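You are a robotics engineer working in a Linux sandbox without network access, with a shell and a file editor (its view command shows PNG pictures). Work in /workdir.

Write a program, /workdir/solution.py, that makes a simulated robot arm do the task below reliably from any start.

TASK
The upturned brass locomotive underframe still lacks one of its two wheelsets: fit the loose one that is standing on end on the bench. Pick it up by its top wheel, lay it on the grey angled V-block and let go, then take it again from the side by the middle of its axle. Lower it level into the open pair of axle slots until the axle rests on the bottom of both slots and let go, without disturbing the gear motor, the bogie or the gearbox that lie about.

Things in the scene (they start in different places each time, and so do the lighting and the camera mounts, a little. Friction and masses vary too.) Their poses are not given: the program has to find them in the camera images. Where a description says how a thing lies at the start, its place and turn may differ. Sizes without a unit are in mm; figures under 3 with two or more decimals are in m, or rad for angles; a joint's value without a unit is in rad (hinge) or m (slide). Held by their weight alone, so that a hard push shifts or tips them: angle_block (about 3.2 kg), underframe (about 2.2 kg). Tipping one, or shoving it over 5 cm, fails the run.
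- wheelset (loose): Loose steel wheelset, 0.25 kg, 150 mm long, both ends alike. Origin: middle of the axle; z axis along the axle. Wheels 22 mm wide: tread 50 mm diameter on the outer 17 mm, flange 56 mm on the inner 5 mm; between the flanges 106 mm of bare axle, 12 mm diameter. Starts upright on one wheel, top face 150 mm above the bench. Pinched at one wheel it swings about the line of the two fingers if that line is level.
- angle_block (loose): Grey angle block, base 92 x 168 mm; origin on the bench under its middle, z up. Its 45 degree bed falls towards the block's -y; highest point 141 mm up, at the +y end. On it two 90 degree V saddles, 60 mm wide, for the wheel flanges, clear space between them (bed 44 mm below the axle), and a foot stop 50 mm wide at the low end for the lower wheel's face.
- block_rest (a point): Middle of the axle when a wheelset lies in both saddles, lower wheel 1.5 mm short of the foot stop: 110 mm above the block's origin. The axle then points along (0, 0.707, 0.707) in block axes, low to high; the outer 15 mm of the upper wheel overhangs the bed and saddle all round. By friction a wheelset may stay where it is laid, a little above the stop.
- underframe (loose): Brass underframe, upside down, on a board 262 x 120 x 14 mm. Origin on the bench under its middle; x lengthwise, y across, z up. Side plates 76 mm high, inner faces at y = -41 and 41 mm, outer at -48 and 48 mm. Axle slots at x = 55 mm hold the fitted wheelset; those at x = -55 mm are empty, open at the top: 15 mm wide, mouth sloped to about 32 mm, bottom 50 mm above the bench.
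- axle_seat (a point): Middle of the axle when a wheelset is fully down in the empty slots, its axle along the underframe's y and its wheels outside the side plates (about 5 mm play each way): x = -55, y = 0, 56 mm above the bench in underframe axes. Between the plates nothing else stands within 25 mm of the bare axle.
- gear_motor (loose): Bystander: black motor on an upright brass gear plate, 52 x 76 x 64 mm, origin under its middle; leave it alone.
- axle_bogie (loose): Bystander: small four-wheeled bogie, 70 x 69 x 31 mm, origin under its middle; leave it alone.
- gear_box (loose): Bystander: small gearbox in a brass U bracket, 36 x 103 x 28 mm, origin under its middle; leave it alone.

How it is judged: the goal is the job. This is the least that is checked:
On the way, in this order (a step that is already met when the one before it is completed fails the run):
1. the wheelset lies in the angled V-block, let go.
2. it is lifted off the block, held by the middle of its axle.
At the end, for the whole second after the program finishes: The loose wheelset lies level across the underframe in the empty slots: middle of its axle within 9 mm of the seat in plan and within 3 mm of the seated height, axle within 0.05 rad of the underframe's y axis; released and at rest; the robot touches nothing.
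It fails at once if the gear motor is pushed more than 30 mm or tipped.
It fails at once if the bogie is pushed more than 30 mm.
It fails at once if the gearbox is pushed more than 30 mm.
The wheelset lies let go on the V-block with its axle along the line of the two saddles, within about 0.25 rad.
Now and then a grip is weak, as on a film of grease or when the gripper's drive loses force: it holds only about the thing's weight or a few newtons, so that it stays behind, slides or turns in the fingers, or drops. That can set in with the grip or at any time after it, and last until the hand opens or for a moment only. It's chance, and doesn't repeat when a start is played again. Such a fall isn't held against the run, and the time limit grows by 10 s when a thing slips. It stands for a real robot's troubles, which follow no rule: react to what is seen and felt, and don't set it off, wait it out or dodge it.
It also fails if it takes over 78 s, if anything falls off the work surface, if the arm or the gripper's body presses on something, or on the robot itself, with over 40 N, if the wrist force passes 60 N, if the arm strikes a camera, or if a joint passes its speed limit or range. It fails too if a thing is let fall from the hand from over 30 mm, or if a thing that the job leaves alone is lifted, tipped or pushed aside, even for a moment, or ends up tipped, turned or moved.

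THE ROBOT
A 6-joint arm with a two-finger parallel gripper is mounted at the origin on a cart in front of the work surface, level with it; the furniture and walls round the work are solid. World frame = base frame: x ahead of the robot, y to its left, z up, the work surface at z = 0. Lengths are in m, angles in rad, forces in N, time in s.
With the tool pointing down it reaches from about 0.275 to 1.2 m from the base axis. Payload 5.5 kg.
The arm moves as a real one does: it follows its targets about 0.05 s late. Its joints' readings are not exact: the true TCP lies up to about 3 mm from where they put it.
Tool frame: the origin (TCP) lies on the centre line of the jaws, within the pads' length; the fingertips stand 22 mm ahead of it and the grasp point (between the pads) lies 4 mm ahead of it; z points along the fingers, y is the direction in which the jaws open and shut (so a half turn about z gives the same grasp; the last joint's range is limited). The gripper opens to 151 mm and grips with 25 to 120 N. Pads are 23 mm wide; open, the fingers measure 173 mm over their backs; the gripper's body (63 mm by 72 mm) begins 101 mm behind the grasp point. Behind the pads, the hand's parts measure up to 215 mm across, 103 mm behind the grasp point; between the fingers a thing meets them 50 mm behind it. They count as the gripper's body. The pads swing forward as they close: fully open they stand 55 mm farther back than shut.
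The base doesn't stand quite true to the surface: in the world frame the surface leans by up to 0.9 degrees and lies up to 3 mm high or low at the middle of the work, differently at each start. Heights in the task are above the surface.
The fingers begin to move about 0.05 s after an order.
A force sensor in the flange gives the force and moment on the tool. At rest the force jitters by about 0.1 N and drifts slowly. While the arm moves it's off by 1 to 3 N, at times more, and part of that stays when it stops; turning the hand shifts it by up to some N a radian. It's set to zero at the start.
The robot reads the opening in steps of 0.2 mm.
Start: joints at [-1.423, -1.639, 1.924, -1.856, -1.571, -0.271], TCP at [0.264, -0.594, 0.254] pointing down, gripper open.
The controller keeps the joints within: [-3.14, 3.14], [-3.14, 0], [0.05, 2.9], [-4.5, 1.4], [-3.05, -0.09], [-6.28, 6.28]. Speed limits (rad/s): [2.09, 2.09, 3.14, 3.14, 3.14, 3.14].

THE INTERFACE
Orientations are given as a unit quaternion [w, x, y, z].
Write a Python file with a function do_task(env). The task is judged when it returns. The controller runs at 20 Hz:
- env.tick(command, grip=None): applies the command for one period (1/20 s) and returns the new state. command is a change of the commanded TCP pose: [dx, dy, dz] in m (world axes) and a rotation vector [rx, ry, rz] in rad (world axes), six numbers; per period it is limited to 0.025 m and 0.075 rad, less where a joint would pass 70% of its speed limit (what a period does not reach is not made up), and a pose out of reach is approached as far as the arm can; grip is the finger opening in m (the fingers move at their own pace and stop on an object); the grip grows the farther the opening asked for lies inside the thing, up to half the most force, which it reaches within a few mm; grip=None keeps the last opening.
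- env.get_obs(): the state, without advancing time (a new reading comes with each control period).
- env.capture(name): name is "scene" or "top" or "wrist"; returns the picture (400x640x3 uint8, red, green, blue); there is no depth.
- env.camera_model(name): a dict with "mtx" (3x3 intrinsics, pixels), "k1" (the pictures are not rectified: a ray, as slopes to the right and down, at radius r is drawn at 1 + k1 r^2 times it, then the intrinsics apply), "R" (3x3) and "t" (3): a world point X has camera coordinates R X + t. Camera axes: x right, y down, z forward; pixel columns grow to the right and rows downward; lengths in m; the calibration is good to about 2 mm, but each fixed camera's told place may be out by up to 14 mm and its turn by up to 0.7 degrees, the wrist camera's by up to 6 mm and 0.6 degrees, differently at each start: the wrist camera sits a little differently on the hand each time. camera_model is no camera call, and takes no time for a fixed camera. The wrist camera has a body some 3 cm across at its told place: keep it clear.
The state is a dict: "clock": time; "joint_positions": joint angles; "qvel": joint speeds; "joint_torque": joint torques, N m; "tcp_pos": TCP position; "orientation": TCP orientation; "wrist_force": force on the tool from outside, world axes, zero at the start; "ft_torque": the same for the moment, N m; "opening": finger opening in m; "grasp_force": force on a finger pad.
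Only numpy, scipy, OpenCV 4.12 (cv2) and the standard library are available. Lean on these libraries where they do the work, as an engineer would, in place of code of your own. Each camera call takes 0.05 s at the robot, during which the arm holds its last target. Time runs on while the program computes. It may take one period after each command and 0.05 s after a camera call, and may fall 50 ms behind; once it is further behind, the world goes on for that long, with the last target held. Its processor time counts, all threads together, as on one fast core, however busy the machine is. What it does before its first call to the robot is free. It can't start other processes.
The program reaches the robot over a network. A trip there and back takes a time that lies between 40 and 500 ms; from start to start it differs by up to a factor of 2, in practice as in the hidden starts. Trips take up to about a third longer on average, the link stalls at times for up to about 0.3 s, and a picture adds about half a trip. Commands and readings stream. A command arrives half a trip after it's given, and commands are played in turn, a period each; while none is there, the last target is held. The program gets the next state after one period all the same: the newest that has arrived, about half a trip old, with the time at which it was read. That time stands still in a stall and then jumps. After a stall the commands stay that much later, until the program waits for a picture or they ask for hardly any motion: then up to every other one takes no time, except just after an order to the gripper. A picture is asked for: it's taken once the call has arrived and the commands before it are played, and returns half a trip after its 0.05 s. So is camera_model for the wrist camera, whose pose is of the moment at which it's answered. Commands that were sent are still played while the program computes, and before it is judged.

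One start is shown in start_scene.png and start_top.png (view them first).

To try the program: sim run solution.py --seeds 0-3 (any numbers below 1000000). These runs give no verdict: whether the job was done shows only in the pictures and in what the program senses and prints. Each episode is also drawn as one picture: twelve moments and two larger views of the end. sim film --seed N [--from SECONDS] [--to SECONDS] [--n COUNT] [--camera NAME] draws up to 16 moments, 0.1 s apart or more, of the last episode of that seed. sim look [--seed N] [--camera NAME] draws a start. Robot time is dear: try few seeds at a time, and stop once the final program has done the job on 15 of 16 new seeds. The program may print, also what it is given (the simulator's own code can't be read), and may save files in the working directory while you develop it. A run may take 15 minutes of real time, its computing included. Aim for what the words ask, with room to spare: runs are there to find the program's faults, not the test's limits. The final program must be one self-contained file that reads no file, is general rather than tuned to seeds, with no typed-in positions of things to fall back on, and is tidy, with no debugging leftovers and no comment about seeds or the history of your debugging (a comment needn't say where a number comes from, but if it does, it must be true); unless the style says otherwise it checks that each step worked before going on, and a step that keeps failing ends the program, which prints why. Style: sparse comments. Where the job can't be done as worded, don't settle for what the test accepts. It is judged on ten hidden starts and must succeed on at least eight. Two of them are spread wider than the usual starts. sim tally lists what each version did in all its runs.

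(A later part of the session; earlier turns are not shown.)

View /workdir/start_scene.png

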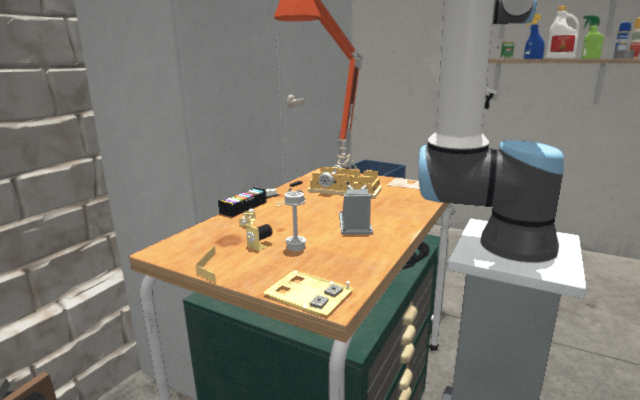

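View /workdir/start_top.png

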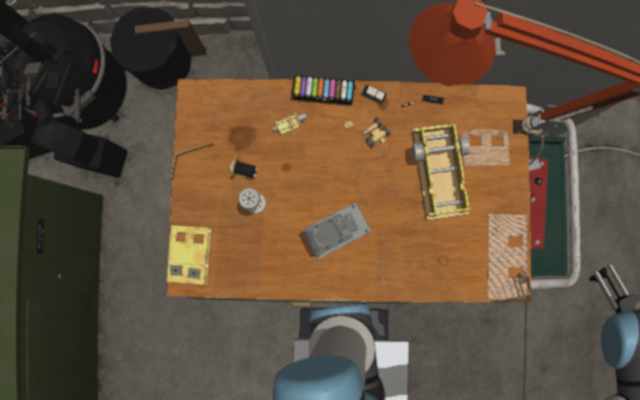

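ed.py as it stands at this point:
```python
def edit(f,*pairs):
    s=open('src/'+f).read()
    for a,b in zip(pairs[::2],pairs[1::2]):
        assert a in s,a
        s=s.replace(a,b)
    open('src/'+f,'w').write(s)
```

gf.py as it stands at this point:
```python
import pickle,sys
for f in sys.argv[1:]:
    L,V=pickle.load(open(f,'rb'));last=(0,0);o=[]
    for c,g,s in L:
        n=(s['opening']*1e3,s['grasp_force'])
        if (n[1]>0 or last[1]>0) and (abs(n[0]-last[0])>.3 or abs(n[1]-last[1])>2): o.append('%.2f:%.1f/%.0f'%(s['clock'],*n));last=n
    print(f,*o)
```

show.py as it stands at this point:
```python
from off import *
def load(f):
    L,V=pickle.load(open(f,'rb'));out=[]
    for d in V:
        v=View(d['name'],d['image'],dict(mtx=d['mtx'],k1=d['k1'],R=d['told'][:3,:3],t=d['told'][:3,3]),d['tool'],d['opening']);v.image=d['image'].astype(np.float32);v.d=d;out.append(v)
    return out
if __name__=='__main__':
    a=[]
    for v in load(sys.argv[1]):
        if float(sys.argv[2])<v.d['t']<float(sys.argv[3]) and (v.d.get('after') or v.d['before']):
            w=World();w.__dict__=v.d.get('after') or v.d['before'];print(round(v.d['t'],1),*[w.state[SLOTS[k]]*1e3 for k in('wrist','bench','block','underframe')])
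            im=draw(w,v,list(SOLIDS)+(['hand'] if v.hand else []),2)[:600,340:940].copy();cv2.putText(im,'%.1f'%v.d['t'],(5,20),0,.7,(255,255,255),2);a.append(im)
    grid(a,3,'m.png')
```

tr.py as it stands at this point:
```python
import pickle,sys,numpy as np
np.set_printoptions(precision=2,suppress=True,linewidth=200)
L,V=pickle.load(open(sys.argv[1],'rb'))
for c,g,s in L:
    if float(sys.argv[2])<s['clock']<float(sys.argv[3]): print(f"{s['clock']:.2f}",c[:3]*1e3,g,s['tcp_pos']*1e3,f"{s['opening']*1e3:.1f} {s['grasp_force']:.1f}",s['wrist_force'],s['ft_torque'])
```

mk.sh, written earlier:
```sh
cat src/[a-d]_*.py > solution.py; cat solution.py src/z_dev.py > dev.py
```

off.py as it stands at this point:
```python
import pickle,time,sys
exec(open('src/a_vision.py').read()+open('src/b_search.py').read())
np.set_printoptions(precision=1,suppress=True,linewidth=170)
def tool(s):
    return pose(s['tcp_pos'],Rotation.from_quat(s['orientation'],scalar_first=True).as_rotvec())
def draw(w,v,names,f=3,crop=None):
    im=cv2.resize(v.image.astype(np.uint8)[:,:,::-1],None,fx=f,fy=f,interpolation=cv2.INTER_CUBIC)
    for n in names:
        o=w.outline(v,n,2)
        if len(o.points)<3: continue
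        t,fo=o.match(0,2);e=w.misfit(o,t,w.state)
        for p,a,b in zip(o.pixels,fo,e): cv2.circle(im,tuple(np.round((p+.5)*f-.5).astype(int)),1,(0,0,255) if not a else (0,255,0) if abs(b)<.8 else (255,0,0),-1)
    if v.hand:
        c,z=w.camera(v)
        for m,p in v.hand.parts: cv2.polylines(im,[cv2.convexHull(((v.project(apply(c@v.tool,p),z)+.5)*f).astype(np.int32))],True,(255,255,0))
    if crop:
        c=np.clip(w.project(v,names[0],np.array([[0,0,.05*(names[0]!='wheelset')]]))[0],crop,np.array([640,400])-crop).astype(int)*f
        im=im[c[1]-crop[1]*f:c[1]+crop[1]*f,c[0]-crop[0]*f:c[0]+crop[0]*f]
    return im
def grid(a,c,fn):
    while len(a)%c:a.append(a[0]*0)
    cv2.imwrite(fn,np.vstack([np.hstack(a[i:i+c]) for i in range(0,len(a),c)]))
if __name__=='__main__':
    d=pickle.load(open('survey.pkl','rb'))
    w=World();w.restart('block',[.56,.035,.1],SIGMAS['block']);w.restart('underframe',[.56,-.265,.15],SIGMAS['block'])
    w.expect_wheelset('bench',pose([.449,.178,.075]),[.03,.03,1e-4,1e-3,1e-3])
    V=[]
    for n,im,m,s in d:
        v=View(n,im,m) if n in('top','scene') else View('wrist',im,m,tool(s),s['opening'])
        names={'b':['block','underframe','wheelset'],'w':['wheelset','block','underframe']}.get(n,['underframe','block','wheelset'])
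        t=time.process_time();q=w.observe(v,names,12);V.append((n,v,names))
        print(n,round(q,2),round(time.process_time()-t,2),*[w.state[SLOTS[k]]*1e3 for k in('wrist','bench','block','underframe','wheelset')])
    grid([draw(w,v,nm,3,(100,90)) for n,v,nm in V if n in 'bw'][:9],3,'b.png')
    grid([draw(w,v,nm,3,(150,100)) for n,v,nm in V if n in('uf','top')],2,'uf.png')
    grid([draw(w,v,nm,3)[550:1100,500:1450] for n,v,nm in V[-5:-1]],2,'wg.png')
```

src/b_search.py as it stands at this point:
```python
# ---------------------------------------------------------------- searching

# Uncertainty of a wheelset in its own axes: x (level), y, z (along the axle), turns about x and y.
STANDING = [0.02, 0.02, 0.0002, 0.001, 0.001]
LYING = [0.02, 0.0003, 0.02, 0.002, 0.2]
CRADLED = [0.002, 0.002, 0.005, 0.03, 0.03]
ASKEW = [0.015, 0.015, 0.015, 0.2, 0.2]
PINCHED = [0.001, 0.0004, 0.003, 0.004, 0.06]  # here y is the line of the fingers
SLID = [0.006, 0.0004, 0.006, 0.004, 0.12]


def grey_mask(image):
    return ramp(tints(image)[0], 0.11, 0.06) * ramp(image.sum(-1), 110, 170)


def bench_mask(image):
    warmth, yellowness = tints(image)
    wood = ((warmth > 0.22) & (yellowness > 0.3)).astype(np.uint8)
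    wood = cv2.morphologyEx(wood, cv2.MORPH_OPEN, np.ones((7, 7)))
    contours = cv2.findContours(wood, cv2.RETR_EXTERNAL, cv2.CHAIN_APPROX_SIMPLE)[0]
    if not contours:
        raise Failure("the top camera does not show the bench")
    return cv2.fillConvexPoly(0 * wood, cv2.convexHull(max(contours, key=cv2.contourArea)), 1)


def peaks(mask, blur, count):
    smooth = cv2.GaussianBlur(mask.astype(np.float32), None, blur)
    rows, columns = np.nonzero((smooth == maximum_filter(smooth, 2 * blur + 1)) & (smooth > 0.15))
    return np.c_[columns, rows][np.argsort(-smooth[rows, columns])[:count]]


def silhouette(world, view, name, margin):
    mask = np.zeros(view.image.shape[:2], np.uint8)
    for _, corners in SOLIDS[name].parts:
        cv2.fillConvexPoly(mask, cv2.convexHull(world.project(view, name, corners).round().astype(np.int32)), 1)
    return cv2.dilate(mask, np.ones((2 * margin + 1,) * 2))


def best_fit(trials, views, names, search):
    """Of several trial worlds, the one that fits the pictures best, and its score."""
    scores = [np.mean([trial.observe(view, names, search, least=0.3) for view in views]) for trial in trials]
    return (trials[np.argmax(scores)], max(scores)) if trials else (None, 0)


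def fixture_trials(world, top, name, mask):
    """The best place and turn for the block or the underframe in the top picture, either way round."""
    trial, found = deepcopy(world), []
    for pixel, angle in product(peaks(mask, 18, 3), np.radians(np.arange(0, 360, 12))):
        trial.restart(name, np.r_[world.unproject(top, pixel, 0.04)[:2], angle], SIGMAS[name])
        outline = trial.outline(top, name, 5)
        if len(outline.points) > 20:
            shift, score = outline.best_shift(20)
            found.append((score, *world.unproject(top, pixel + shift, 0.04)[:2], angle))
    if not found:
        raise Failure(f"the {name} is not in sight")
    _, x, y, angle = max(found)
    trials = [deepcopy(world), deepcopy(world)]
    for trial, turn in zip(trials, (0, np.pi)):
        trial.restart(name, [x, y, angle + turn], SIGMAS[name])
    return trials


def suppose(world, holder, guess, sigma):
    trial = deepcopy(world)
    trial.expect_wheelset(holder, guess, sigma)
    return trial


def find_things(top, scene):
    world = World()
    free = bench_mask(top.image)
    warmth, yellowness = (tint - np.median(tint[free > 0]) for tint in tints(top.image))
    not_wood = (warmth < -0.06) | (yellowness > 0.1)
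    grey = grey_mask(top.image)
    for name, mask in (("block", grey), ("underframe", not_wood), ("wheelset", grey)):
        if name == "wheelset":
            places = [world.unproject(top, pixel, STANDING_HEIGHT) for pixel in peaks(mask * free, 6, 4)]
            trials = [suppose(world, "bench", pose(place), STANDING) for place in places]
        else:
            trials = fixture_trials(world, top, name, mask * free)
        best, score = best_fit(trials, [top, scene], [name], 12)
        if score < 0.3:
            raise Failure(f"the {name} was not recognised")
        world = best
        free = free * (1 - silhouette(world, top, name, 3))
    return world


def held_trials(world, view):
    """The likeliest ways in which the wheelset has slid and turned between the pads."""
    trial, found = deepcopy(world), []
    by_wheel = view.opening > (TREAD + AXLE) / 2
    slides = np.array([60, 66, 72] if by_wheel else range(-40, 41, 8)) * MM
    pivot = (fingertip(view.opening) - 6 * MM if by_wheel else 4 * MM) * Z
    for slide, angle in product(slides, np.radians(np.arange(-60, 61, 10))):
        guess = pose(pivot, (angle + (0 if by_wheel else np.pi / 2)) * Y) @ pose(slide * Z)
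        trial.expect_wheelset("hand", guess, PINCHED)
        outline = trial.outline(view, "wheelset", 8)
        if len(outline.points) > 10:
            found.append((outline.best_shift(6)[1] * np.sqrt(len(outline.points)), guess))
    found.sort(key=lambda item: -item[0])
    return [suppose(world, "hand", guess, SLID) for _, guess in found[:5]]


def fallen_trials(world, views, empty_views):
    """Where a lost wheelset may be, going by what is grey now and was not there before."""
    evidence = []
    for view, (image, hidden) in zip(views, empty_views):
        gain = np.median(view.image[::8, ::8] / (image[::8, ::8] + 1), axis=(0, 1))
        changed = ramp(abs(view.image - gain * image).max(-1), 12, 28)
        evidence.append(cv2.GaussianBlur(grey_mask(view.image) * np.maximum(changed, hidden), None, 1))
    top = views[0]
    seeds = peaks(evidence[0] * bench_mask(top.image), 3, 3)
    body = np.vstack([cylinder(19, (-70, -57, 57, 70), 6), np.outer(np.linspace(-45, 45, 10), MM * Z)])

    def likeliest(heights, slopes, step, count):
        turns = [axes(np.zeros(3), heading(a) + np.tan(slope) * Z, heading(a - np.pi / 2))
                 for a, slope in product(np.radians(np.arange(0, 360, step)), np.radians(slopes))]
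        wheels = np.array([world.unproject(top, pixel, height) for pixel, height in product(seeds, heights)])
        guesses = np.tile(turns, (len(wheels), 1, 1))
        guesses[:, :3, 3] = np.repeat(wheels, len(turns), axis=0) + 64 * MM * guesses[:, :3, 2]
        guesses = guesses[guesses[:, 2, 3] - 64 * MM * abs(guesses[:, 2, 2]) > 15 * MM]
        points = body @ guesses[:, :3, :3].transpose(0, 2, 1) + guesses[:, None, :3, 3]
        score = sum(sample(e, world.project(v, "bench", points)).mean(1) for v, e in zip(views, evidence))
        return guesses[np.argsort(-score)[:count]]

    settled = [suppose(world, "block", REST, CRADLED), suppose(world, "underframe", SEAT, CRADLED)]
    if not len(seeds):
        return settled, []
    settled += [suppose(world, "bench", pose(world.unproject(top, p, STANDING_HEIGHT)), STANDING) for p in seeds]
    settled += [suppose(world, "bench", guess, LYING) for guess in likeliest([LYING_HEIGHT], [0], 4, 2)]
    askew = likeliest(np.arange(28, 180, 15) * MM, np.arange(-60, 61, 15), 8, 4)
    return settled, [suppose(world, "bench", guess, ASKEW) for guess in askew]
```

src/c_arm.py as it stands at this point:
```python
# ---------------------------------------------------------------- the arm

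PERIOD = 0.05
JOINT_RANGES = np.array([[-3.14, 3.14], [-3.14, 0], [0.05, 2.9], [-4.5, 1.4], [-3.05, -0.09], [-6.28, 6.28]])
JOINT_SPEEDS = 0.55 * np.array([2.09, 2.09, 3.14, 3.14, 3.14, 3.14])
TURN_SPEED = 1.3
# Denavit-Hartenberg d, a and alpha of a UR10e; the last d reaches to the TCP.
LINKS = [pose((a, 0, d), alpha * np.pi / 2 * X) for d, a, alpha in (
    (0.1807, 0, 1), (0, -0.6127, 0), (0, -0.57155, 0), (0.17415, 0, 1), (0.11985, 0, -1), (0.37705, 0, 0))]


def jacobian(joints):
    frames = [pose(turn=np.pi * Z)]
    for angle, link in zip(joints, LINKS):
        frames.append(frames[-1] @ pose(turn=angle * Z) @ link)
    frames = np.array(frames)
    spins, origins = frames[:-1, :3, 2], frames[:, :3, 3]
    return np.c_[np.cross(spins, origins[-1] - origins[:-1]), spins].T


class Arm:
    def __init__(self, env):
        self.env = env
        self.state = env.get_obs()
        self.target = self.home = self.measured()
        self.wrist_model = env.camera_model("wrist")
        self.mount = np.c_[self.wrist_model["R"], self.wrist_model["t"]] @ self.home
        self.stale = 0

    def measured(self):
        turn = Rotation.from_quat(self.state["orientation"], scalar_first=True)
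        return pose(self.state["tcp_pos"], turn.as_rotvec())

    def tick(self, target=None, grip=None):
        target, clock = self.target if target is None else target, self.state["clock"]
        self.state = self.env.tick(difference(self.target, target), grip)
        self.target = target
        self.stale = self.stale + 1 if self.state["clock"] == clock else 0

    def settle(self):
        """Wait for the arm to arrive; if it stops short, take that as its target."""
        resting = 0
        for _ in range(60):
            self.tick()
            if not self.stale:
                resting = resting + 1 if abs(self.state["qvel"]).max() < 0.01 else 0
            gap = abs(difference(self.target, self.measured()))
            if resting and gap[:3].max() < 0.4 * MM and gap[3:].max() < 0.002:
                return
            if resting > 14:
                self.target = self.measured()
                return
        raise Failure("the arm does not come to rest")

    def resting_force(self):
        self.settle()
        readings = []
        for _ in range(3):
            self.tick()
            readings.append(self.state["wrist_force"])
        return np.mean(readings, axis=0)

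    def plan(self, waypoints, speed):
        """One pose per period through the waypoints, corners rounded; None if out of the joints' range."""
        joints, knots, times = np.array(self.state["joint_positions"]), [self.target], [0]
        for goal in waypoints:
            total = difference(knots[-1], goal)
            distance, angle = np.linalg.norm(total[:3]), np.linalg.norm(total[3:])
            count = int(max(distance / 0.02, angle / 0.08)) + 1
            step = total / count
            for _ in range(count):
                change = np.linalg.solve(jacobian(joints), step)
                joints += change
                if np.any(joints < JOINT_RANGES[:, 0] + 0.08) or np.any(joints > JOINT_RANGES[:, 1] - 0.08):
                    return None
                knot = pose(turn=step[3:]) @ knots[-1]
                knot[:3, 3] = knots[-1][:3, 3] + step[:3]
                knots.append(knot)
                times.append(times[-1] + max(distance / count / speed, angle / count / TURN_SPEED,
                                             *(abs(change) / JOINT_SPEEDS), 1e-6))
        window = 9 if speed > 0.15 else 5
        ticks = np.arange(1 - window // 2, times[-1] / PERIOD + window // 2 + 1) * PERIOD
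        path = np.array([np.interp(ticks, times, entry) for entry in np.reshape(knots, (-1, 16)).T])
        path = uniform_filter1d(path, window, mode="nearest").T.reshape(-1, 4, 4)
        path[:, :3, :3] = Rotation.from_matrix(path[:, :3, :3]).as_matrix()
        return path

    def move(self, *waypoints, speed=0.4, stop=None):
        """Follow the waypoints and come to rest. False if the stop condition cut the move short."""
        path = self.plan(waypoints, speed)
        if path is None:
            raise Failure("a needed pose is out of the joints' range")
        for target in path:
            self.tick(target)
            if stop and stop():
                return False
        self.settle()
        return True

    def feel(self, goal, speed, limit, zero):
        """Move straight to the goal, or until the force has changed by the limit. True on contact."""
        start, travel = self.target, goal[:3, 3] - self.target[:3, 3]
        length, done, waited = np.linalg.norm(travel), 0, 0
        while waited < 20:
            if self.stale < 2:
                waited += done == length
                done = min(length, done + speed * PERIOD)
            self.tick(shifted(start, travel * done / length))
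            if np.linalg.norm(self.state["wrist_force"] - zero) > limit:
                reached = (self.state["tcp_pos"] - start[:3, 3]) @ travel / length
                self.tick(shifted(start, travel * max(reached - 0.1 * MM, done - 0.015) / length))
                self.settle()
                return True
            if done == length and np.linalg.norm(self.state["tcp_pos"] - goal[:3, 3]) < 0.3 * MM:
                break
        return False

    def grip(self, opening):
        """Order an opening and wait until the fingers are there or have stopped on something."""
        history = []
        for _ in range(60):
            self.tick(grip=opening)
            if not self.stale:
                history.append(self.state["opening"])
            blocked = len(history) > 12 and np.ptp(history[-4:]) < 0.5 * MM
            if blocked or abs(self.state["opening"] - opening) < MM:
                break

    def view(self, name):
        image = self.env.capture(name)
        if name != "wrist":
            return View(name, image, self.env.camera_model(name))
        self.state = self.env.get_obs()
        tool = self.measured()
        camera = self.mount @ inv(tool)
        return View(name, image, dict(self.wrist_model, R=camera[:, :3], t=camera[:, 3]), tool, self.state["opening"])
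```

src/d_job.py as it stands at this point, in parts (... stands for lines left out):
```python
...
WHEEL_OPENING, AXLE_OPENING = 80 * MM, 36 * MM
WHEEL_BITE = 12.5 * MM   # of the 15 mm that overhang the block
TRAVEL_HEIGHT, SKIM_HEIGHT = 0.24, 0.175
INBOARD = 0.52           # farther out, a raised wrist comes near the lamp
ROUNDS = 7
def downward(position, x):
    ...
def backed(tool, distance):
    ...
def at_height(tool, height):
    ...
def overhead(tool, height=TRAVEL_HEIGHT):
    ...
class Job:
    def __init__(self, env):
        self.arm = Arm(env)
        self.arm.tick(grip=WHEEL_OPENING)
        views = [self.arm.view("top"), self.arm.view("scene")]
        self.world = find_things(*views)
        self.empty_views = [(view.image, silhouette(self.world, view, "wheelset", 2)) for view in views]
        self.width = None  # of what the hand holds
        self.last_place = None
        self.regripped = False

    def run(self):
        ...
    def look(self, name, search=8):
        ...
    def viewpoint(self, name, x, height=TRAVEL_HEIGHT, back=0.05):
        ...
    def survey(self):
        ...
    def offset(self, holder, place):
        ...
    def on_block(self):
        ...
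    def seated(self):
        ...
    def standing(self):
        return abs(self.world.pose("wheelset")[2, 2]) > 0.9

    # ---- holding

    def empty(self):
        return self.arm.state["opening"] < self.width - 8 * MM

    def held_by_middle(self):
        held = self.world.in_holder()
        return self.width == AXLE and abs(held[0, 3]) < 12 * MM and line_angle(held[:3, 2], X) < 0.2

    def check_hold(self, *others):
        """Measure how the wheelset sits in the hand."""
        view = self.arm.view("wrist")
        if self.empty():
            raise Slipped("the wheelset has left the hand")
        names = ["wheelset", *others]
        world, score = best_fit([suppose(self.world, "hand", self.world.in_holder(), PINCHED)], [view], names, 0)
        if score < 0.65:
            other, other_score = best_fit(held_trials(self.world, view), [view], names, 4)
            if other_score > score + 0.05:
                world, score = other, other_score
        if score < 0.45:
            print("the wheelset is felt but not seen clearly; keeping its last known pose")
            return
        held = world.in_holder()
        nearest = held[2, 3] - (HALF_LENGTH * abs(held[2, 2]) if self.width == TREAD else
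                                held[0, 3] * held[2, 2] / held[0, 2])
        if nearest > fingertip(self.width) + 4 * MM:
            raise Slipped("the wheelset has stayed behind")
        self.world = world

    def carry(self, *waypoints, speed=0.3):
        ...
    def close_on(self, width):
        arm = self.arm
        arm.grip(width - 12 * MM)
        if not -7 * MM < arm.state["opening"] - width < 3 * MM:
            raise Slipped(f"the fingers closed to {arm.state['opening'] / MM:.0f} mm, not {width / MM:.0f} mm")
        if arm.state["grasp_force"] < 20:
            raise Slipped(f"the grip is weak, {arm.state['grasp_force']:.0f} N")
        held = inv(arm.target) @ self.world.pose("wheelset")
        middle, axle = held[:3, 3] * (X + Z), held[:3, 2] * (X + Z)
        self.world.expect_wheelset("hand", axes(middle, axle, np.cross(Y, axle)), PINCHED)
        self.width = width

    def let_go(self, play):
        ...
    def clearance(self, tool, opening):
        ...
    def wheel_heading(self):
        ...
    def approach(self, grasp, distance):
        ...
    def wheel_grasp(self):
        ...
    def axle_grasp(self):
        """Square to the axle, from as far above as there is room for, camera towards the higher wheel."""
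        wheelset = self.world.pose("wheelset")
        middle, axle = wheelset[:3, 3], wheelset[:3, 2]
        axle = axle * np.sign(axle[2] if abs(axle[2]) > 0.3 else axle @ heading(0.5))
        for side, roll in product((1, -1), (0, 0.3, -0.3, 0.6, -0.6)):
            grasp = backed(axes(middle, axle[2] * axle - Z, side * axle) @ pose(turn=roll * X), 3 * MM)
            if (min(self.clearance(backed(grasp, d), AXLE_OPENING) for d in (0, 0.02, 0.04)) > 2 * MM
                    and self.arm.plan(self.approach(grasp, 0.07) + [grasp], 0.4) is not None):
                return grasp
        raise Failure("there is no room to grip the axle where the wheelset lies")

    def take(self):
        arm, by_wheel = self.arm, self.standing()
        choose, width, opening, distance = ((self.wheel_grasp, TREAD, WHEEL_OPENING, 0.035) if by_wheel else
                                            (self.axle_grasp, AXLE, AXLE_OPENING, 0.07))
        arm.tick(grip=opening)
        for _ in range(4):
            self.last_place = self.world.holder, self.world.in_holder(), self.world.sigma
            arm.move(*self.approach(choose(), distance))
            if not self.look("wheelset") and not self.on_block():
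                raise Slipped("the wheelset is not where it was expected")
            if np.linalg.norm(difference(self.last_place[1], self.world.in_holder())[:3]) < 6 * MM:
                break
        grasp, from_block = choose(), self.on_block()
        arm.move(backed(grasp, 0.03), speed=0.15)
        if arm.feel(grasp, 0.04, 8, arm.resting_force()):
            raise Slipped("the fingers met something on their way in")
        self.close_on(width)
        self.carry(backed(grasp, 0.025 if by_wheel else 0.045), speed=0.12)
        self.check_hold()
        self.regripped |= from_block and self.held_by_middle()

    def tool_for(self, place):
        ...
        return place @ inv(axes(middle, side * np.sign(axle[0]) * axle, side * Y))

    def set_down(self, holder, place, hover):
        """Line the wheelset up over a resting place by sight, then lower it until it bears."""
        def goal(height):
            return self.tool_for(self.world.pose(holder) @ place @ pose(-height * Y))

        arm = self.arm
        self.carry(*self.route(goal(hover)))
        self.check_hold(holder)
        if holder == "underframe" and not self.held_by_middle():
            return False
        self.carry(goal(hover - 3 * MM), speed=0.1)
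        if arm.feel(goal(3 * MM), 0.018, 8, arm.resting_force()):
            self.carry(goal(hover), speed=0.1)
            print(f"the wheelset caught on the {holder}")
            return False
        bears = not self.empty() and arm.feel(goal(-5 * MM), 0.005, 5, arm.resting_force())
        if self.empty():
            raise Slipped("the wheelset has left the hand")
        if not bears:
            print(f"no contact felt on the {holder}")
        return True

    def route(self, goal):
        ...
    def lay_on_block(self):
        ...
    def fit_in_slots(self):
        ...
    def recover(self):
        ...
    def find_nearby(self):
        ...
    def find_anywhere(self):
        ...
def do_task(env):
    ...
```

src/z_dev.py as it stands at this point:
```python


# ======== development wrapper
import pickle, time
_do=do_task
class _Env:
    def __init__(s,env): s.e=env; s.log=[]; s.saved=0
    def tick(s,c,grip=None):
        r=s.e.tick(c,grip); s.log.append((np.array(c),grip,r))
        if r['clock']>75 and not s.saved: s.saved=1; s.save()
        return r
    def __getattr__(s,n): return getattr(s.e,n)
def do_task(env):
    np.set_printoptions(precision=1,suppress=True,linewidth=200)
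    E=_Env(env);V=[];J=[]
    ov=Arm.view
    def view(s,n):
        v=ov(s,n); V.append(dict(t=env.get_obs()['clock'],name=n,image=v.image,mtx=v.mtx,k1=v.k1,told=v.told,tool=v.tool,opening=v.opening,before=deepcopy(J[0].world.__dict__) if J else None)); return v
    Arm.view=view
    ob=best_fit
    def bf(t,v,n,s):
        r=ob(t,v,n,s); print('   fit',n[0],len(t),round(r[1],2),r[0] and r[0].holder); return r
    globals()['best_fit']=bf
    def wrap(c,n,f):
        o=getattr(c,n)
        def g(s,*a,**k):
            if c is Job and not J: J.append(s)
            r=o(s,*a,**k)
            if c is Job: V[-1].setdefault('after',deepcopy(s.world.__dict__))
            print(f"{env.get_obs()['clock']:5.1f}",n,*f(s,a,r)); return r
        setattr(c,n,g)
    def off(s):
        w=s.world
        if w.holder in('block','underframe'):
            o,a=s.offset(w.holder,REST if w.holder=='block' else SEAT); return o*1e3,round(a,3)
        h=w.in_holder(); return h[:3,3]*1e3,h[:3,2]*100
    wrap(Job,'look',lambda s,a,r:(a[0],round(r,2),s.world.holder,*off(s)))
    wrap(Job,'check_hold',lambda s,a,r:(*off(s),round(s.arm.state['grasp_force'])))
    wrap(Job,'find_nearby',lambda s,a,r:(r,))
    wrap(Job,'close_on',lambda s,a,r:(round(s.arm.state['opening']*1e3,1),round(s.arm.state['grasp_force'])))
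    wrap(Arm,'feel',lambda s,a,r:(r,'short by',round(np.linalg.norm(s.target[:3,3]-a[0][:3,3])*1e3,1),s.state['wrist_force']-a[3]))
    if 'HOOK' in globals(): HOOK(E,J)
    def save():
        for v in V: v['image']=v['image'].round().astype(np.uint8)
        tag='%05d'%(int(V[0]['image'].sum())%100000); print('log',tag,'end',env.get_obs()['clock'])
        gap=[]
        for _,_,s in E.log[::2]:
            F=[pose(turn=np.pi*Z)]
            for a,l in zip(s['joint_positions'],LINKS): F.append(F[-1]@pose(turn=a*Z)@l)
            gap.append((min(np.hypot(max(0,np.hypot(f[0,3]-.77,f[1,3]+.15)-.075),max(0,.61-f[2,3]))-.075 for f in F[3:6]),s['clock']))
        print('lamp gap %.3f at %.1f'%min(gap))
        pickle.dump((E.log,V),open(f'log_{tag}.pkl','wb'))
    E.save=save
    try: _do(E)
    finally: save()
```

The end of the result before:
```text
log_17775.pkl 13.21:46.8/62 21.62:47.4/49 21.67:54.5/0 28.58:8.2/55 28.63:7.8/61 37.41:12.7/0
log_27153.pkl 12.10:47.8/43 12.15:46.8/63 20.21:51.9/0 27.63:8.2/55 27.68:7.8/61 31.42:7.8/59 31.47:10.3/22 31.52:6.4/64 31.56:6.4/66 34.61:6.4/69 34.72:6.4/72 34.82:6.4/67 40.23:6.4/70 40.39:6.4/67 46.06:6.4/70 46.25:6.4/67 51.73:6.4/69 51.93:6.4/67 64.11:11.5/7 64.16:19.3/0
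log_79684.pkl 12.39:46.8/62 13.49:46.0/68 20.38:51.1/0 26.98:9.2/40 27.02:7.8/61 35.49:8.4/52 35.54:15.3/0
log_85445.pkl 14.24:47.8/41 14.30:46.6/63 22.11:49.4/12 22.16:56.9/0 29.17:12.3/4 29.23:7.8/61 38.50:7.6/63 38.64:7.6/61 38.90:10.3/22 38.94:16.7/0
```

```bash
cd /workdir; python3 - <<'E'
from ed import edit
edit('b_search.py','PINCHED = [0.001, 0.0004, 0.003, 0.004, 0.06]  # here y is the line of the fingers','''PINCHED = {TREAD: [0.001, 0.0004, 0.004, 0.004, 0.06],  # in the hand, y is the line of the fingers
           AXLE: [0.004, 0.0004, 0.004, 0.004, 0.04]}''','trial.expect_wheelset("hand", guess, PINCHED)','trial.expect_wheelset("hand", guess, SLID)')
edit('c_arm.py','def feel(self, goal, speed, limit, zero):','def feel(self, goal, speed, limit, stop=None):',
'        start, travel = self.target','        zero = self.resting_force()\n        start, travel = self.target','while waited < 20:','while waited < 20 and not (stop and stop()):')
s=open('src/d_job.py').read()
a=s.index('        arm = self.arm\n        self.carry(*self.route');b=s.index('    def route')
s=s[:a]+'''        def height():
            return -self.offset(holder, place)[0][1]

        arm = self.arm
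        self.carry(*self.route(goal(hover)))
        for _ in range(4):
            self.check_hold(holder)
            if holder == "underframe" and not self.held_by_middle():
                return False
            level = min(hover, height())
            swung = self.offset(holder, place)[1] > 0.08
            self.carry(goal(hover if swung else level), speed=0.1)
            if swung:
                continue
            if level < 7 * MM or arm.feel(goal(6 * MM), 0.018, 8, self.grip_changed) or not self.grip_changed():
                break
        if height() > 9 * MM:
            print(f"the wheelset did not go down into the {holder}")
            self.carry(goal(hover), speed=0.1)
            return False
        bears = arm.feel(goal(-6 * MM), 0.006, 5, self.empty)
        if self.empty():
            raise Slipped("the wheelset has left the hand")
        if not bears:  # a weak grip yields before the force shows
            self.check_hold(holder)
        return bears or height() < 4 * MM

'''+s[b:]
open('src/d_job.py','w').write(s)
edit('d_job.py','def goal(height):','def goal(above):','pose(-height * Y))','pose(-above * Y))','0.04, 8, arm.resting_force())','0.04, 8)',
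'''        world, score = best_fit([suppose(self.world, "hand", self.world.in_holder(), PINCHED)], [view], names, 0)''','''        unmoved = suppose(self.world, "hand", self.world.in_holder(), PINCHED[self.width])
        world, score = best_fit([unmoved], [view], names, 0)''','np.cross(Y, axle)), PINCHED)','np.cross(Y, axle)), PINCHED[width])',
'''        names = ["wheelset", *others]''','''        self.checked_opening = view.opening
        names = ["wheelset", *others]''','self.last_place = None','self.last_place = self.checked_opening = None',
'''    def held_by_middle''','''    def grip_changed(self):
        return abs(self.arm.state["opening"] - self.checked_opening) > 0.5 * MM

    def held_by_middle''','12.5 * MM','13.5 * MM','roll * X), 3 * MM)','roll * X), 1 * MM)')
edit('z_dev.py',",s.state['wrist_force']-a[3]","")
E
sh mk.sh
cat > inj.py <<'E'
import sys
# name which(0 wheel,1 axle) delay duration opening
n,which,delay,dur,op=sys.argv[1:]
open(f'inj_{n}.py','w').write(open('dev.py').read()+f'''
def HOOK(E,J):
    t=E.tick;S=dict(g=.15,n=None,done=False)
    def tick(c,grip=None):
        if grip is not None:
            if S['n'] is not None and grip>S['g']+1e-4: S['done']=True
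            S['g']=grip
            if S['n'] is None and abs(grip-[.038,0][{which}])<1e-6: S['n']=0
        if S['n'] is not None and not S['done']:
            S['n']+=.05
            if {delay}<S['n']<{delay}+{dur}: return t(c,{op})
        return t(c,S['g'] if S['n'] and not S['done'] else grip)
    E.tick=tick
''')
E
rm log_*; python3 inj.py a 0 2.3 0.4 0.0501;python3 inj.py b 1 1.2 0.4 0.0119; sim run inj_a.py --seeds 8;  sim run inj_b.py --seeds 9
```

```text
seed 8: ran (31.32 s, 2.54 s of it while the program computed)
  peaks (forces smoothed over 0.04 s; joint_speed as a share of its limit): {'wrist_N': 38.1, 'joint_speed': 0.55}
  printed:
       fit block 2 0.96 None
       fit underframe 2 0.78 None
       fit wheelset 4 0.97 bench
      4.3 look underframe 0.76 bench [386. 221.  75.] [  0.  -0. 100.]
      6.2 look block 0.97 bench [385.1 220.7  75. ] [ -0.   0. 100.]
      8.1 look block 0.97 bench [385.7 221.1  75. ] [ -0.   0. 100.]
      9.5 look wheelset 0.99 bench [386.2 220.9  75. ] [  0.   0. 100.]
     10.7 look wheelset 0.99 bench [386.1 221.   75. ] [  0.   0. 100.]
     12.5 feel False short by 0.0
     13.2 close_on 46.8 63
       fit wheelset 1 0.92 hand
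     14.1 check_hold [-0.4 -0.  80. ] [   0.1   -0.1 -100. ] 62
       fit wheelset 1 0.48 hand
       fit wheelset 5 0.76 hand
     16.6 check_hold [-18.4  -0.2  69.6] [-35.5   0.2  93.5] 64
       fit wheelset 1 0.78 hand
     17.6 check_hold [-18.2  -0.2  69.2] [-35.5   0.2  93.5] 64
     19.8 feel True short by 1.6
     20.6 feel True short by 13.2
     22.2 look wheelset 0 block [-0.  0. -0.] 0.0
    22.1 s: the wheelset does not lie in the saddles
       fit wheelset 1 0.0 block
     23.5 find_nearby False
       fit wheelset 7 0.33 bench
       fit wheelset 4 0.95 bench
     29.8 look wheelset 0.88 bench [581.7  80.1  55.4] [-46.9  76.4  44.3]
    Stopped: there is no room to grip the axle where the wheelset lies.
    log 73987 end 29.8917
    lamp gap 0.144 at 4.9
seed 8 drawn, picture: /workdir/pics/film_27_8.png
1 run
seed 9: ran (37.44 s, 2.73 s of it while the program computed)
  peaks (forces smoothed over 0.04 s; joint_speed as a share of its limit): {'wrist_N': 12.83, 'joint_speed': 0.55}
  printed:
       fit block 2 0.9 None
       fit underframe 2 0.87 None
       fit wheelset 4 0.93 bench
      3.9 look underframe 0.73 bench [503.6 322.5  75. ] [  0.  -0. 100.]
      5.9 look block 0.99 bench [504.1 323.1  75. ] [  0.  -0. 100.]
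      7.8 look block 0.98 bench [504.2 324.4  75. ] [ -0.   0. 100.]
      9.2 look wheelset 0.99 bench [503.9 324.7  75. ] [ -0.   0. 100.]
     10.3 look wheelset 0.99 bench [503.7 324.7  75. ] [ -0.   0. 100.]
     11.9 feel False short by 0.0
     12.6 close_on 46.8 63
       fit wheelset 1 0.99 hand
     13.5 check_hold [-0.5  0.  79.7] [   0.3    0.1 -100. ] 63
       fit wheelset 1 0.84 hand
     16.0 check_hold [-0.4  0.2 80.9] [   0.1   -0.1 -100. ] 63
     18.0 feel False short by 0.0
     19.8 feel True short by 6.0
     21.3 look wheelset 0.96 block [ 0.3 -0.1 -0.3] 0.007
     24.6 look wheelset 0.76 block [ 0.4 -0.3 -0.7] 0.006
     26.4 feel False short by 0.0
     27.1 close_on 8.2 61
       fit wheelset 1 0.5 hand
       fit wheelset 5 0.65 hand
     28.5 check_hold [-33.2  -0.7  -6.2] [93.  -0.3 36.7] 0
    28.9 s: the wheelset has left the hand
       fit wheelset 2 0.57 block
     30.6 find_nearby False
       fit wheelset 7 0.47 bench
       fit wheelset 4 0.94 bench
     36.0 look wheelset 0.89 bench [476.5  75.1  54.8] [-35.9 -82.4 -43.9]
    Stopped: there is no room to grip the axle where the wheelset lies.
    log 81657 end 36.0167
    lamp gap 0.117 at 4.4
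seed 9 drawn, picture: /workdir/pics/film_28_9.png
1 run
```

```bash
cd /workdir; python3 gf.py log_*; python3 show.py log_73987.pkl 16 40 >/dev/null; cp m.png b.png; python3 show.py log_81657.pkl 27 40 >/dev/null; python3 tr.py log_73987.pkl 19.2 20.9 | awk 'NR%2'
```

View /workdir/b.png

View /workdir/m.png

```text
log_73987.pkl 12.95:46.8/63 15.31:47.6/49 15.37:50.1/1 15.41:50.1/5 15.71:49.6/10 15.75:46.6/64 19.44:46.6/67 19.50:46.6/72 19.55:46.6/74 19.75:46.6/67 20.29:46.6/69 20.39:46.6/72 20.50:46.6/75 20.59:46.6/68 20.90:51.5/6 20.95:59.3/11 21.00:67.3/14 21.04:71.4/13 21.15:71.8/13 21.30:71.8/10 21.35:71.8/3 21.40:72.0/1 22.48:79.0/0
log_81657.pkl 12.34:47.8/42 12.39:46.8/63 19.98:48.4/30 20.02:55.7/0 26.81:11.1/11 26.86:8.2/61 27.81:9.8/35 27.86:11.9/1 28.82:8.2/0
19.25 [ 0.25  0.58 -0.64] 0.038000000000000006 [570.13 173.93 167.65] 46.6 64.5 [5.45 4.03 2.03] [ 3.17  0.24 -0.11]
19.34 [ 0.25  0.58 -0.64] 0.038000000000000006 [570.62 174.97 166.53] 46.6 64.4 [6.29 3.12 3.1 ] [ 2.75  0.12 -0.02]
19.44 [0. 0. 0.] 0.038000000000000006 [571.21 176.02 165.39] 46.6 67.4 [5.48 0.13 6.73] [ 0.83  0.18 -0.21]
19.55 [-0.45 -1.04  1.14] 0.038000000000000006 [571.94 176.85 164.53] 46.6 74.5 [ 4.97 -4.68 13.45] [-2.47  0.34 -0.61]
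19.64 [0. 0. 0.] 0.038000000000000006 [572.17 177.11 164.47] 46.6 74.1 [ 3.81 -3.65 14.21] [-2.35  0.55 -0.81]
19.75 [0. 0. 0.] 0.038000000000000006 [571.81 176.48 165.14] 46.6 66.6 [7.81 1.49 5.35] [ 1.71 -0.51  0.49]
19.85 [0. 0. 0.] 0.038000000000000006 [571.7  176.45 165.24] 46.6 66.4 [9.15 2.1  4.11] [ 1.97 -0.72  0.72]
19.95 [0. 0. 0.] 0.038000000000000006 [571.72 176.46 165.22] 46.6 66.6 [8.79 1.76 4.17] [ 1.85 -0.71  0.7 ]
20.05 [ 0.08  0.19 -0.21] 0.038000000000000006 [571.72 176.46 165.21] 46.6 66.6 [8.55 2.07 4.14] [ 1.83 -0.71  0.71]
20.15 [ 0.08  0.19 -0.21] 0.038000000000000006 [571.72 176.46 165.2 ] 46.6 66.6 [8.84 1.83 4.3 ] [ 1.82 -0.71  0.7 ]
20.25 [ 0.08  0.19 -0.21] 0.038000000000000006 [571.78 176.66 165.06] 46.6 67.6 [8.28 0.52 5.83] [ 1.06 -0.52  0.46]
20.34 [ 0.08  0.19 -0.21] 0.038000000000000006 [571.95 176.85 164.78] 46.6 70.3 [ 6.19 -1.64  9.4 ] [-0.37 -0.1  -0.03]
20.44 [0. 0. 0.] 0.038000000000000006 [572.11 177.07 164.53] 46.6 73.5 [ 3.62 -4.   12.9 ] [-2.1   0.41 -0.67]
20.54 [0. 0. 0.] 0.038000000000000006 [572.28 177.2  164.35] 46.6 75.4 [ 4.21 -3.29 14.76] [-2.48  0.37 -0.63]
20.65 [0. 0. 0.] 0.038000000000000006 [571.88 176.66 165.09] 46.6 67.1 [8.54 1.31 4.61] [ 1.66 -0.74  0.71]
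20.75 [0. 0. 0.] 0.07200000000000001 [571.88 176.66 165.04] 46.6 67.4 [8.81 1.24 4.9 ] [ 1.45 -0.77  0.73]
20.85 [0. 0. 0.] 0.07200000000000001 [571.9  176.68 165.03] 46.6 67.5 [8.61 1.22 5.35] [ 1.39 -0.76  0.72]
Traceback (most recent call last):
  File "/workdir/show.py", line 12, in <module>
    im=draw(w,v,list(SOLIDS)+(['hand'] if v.hand else []),2)[:600,340:940].copy();cv2.putText(im,'%.1f'%v.d['t'],(5,20),0,.7,(255,255,255),2);a.append(im)
       ~~~~^^^^^^^^^^^^^^^^^^^^^^^^^^^^^^^^^^^^^^^^^^^^^^^^^
  File "/workdir/off.py", line 9, in draw
    o=w.outline(v,n,2)
  File "<string>", line 369, in outline
  File "<string>", line 328, in cast
  File "<string>", line 303, in pose
ValueError: matmul: Input operand 0 does not have enough dimensions (has 0, gufunc core with signature (n?,k),(k,m?)->(n?,m?) requires 1)
```

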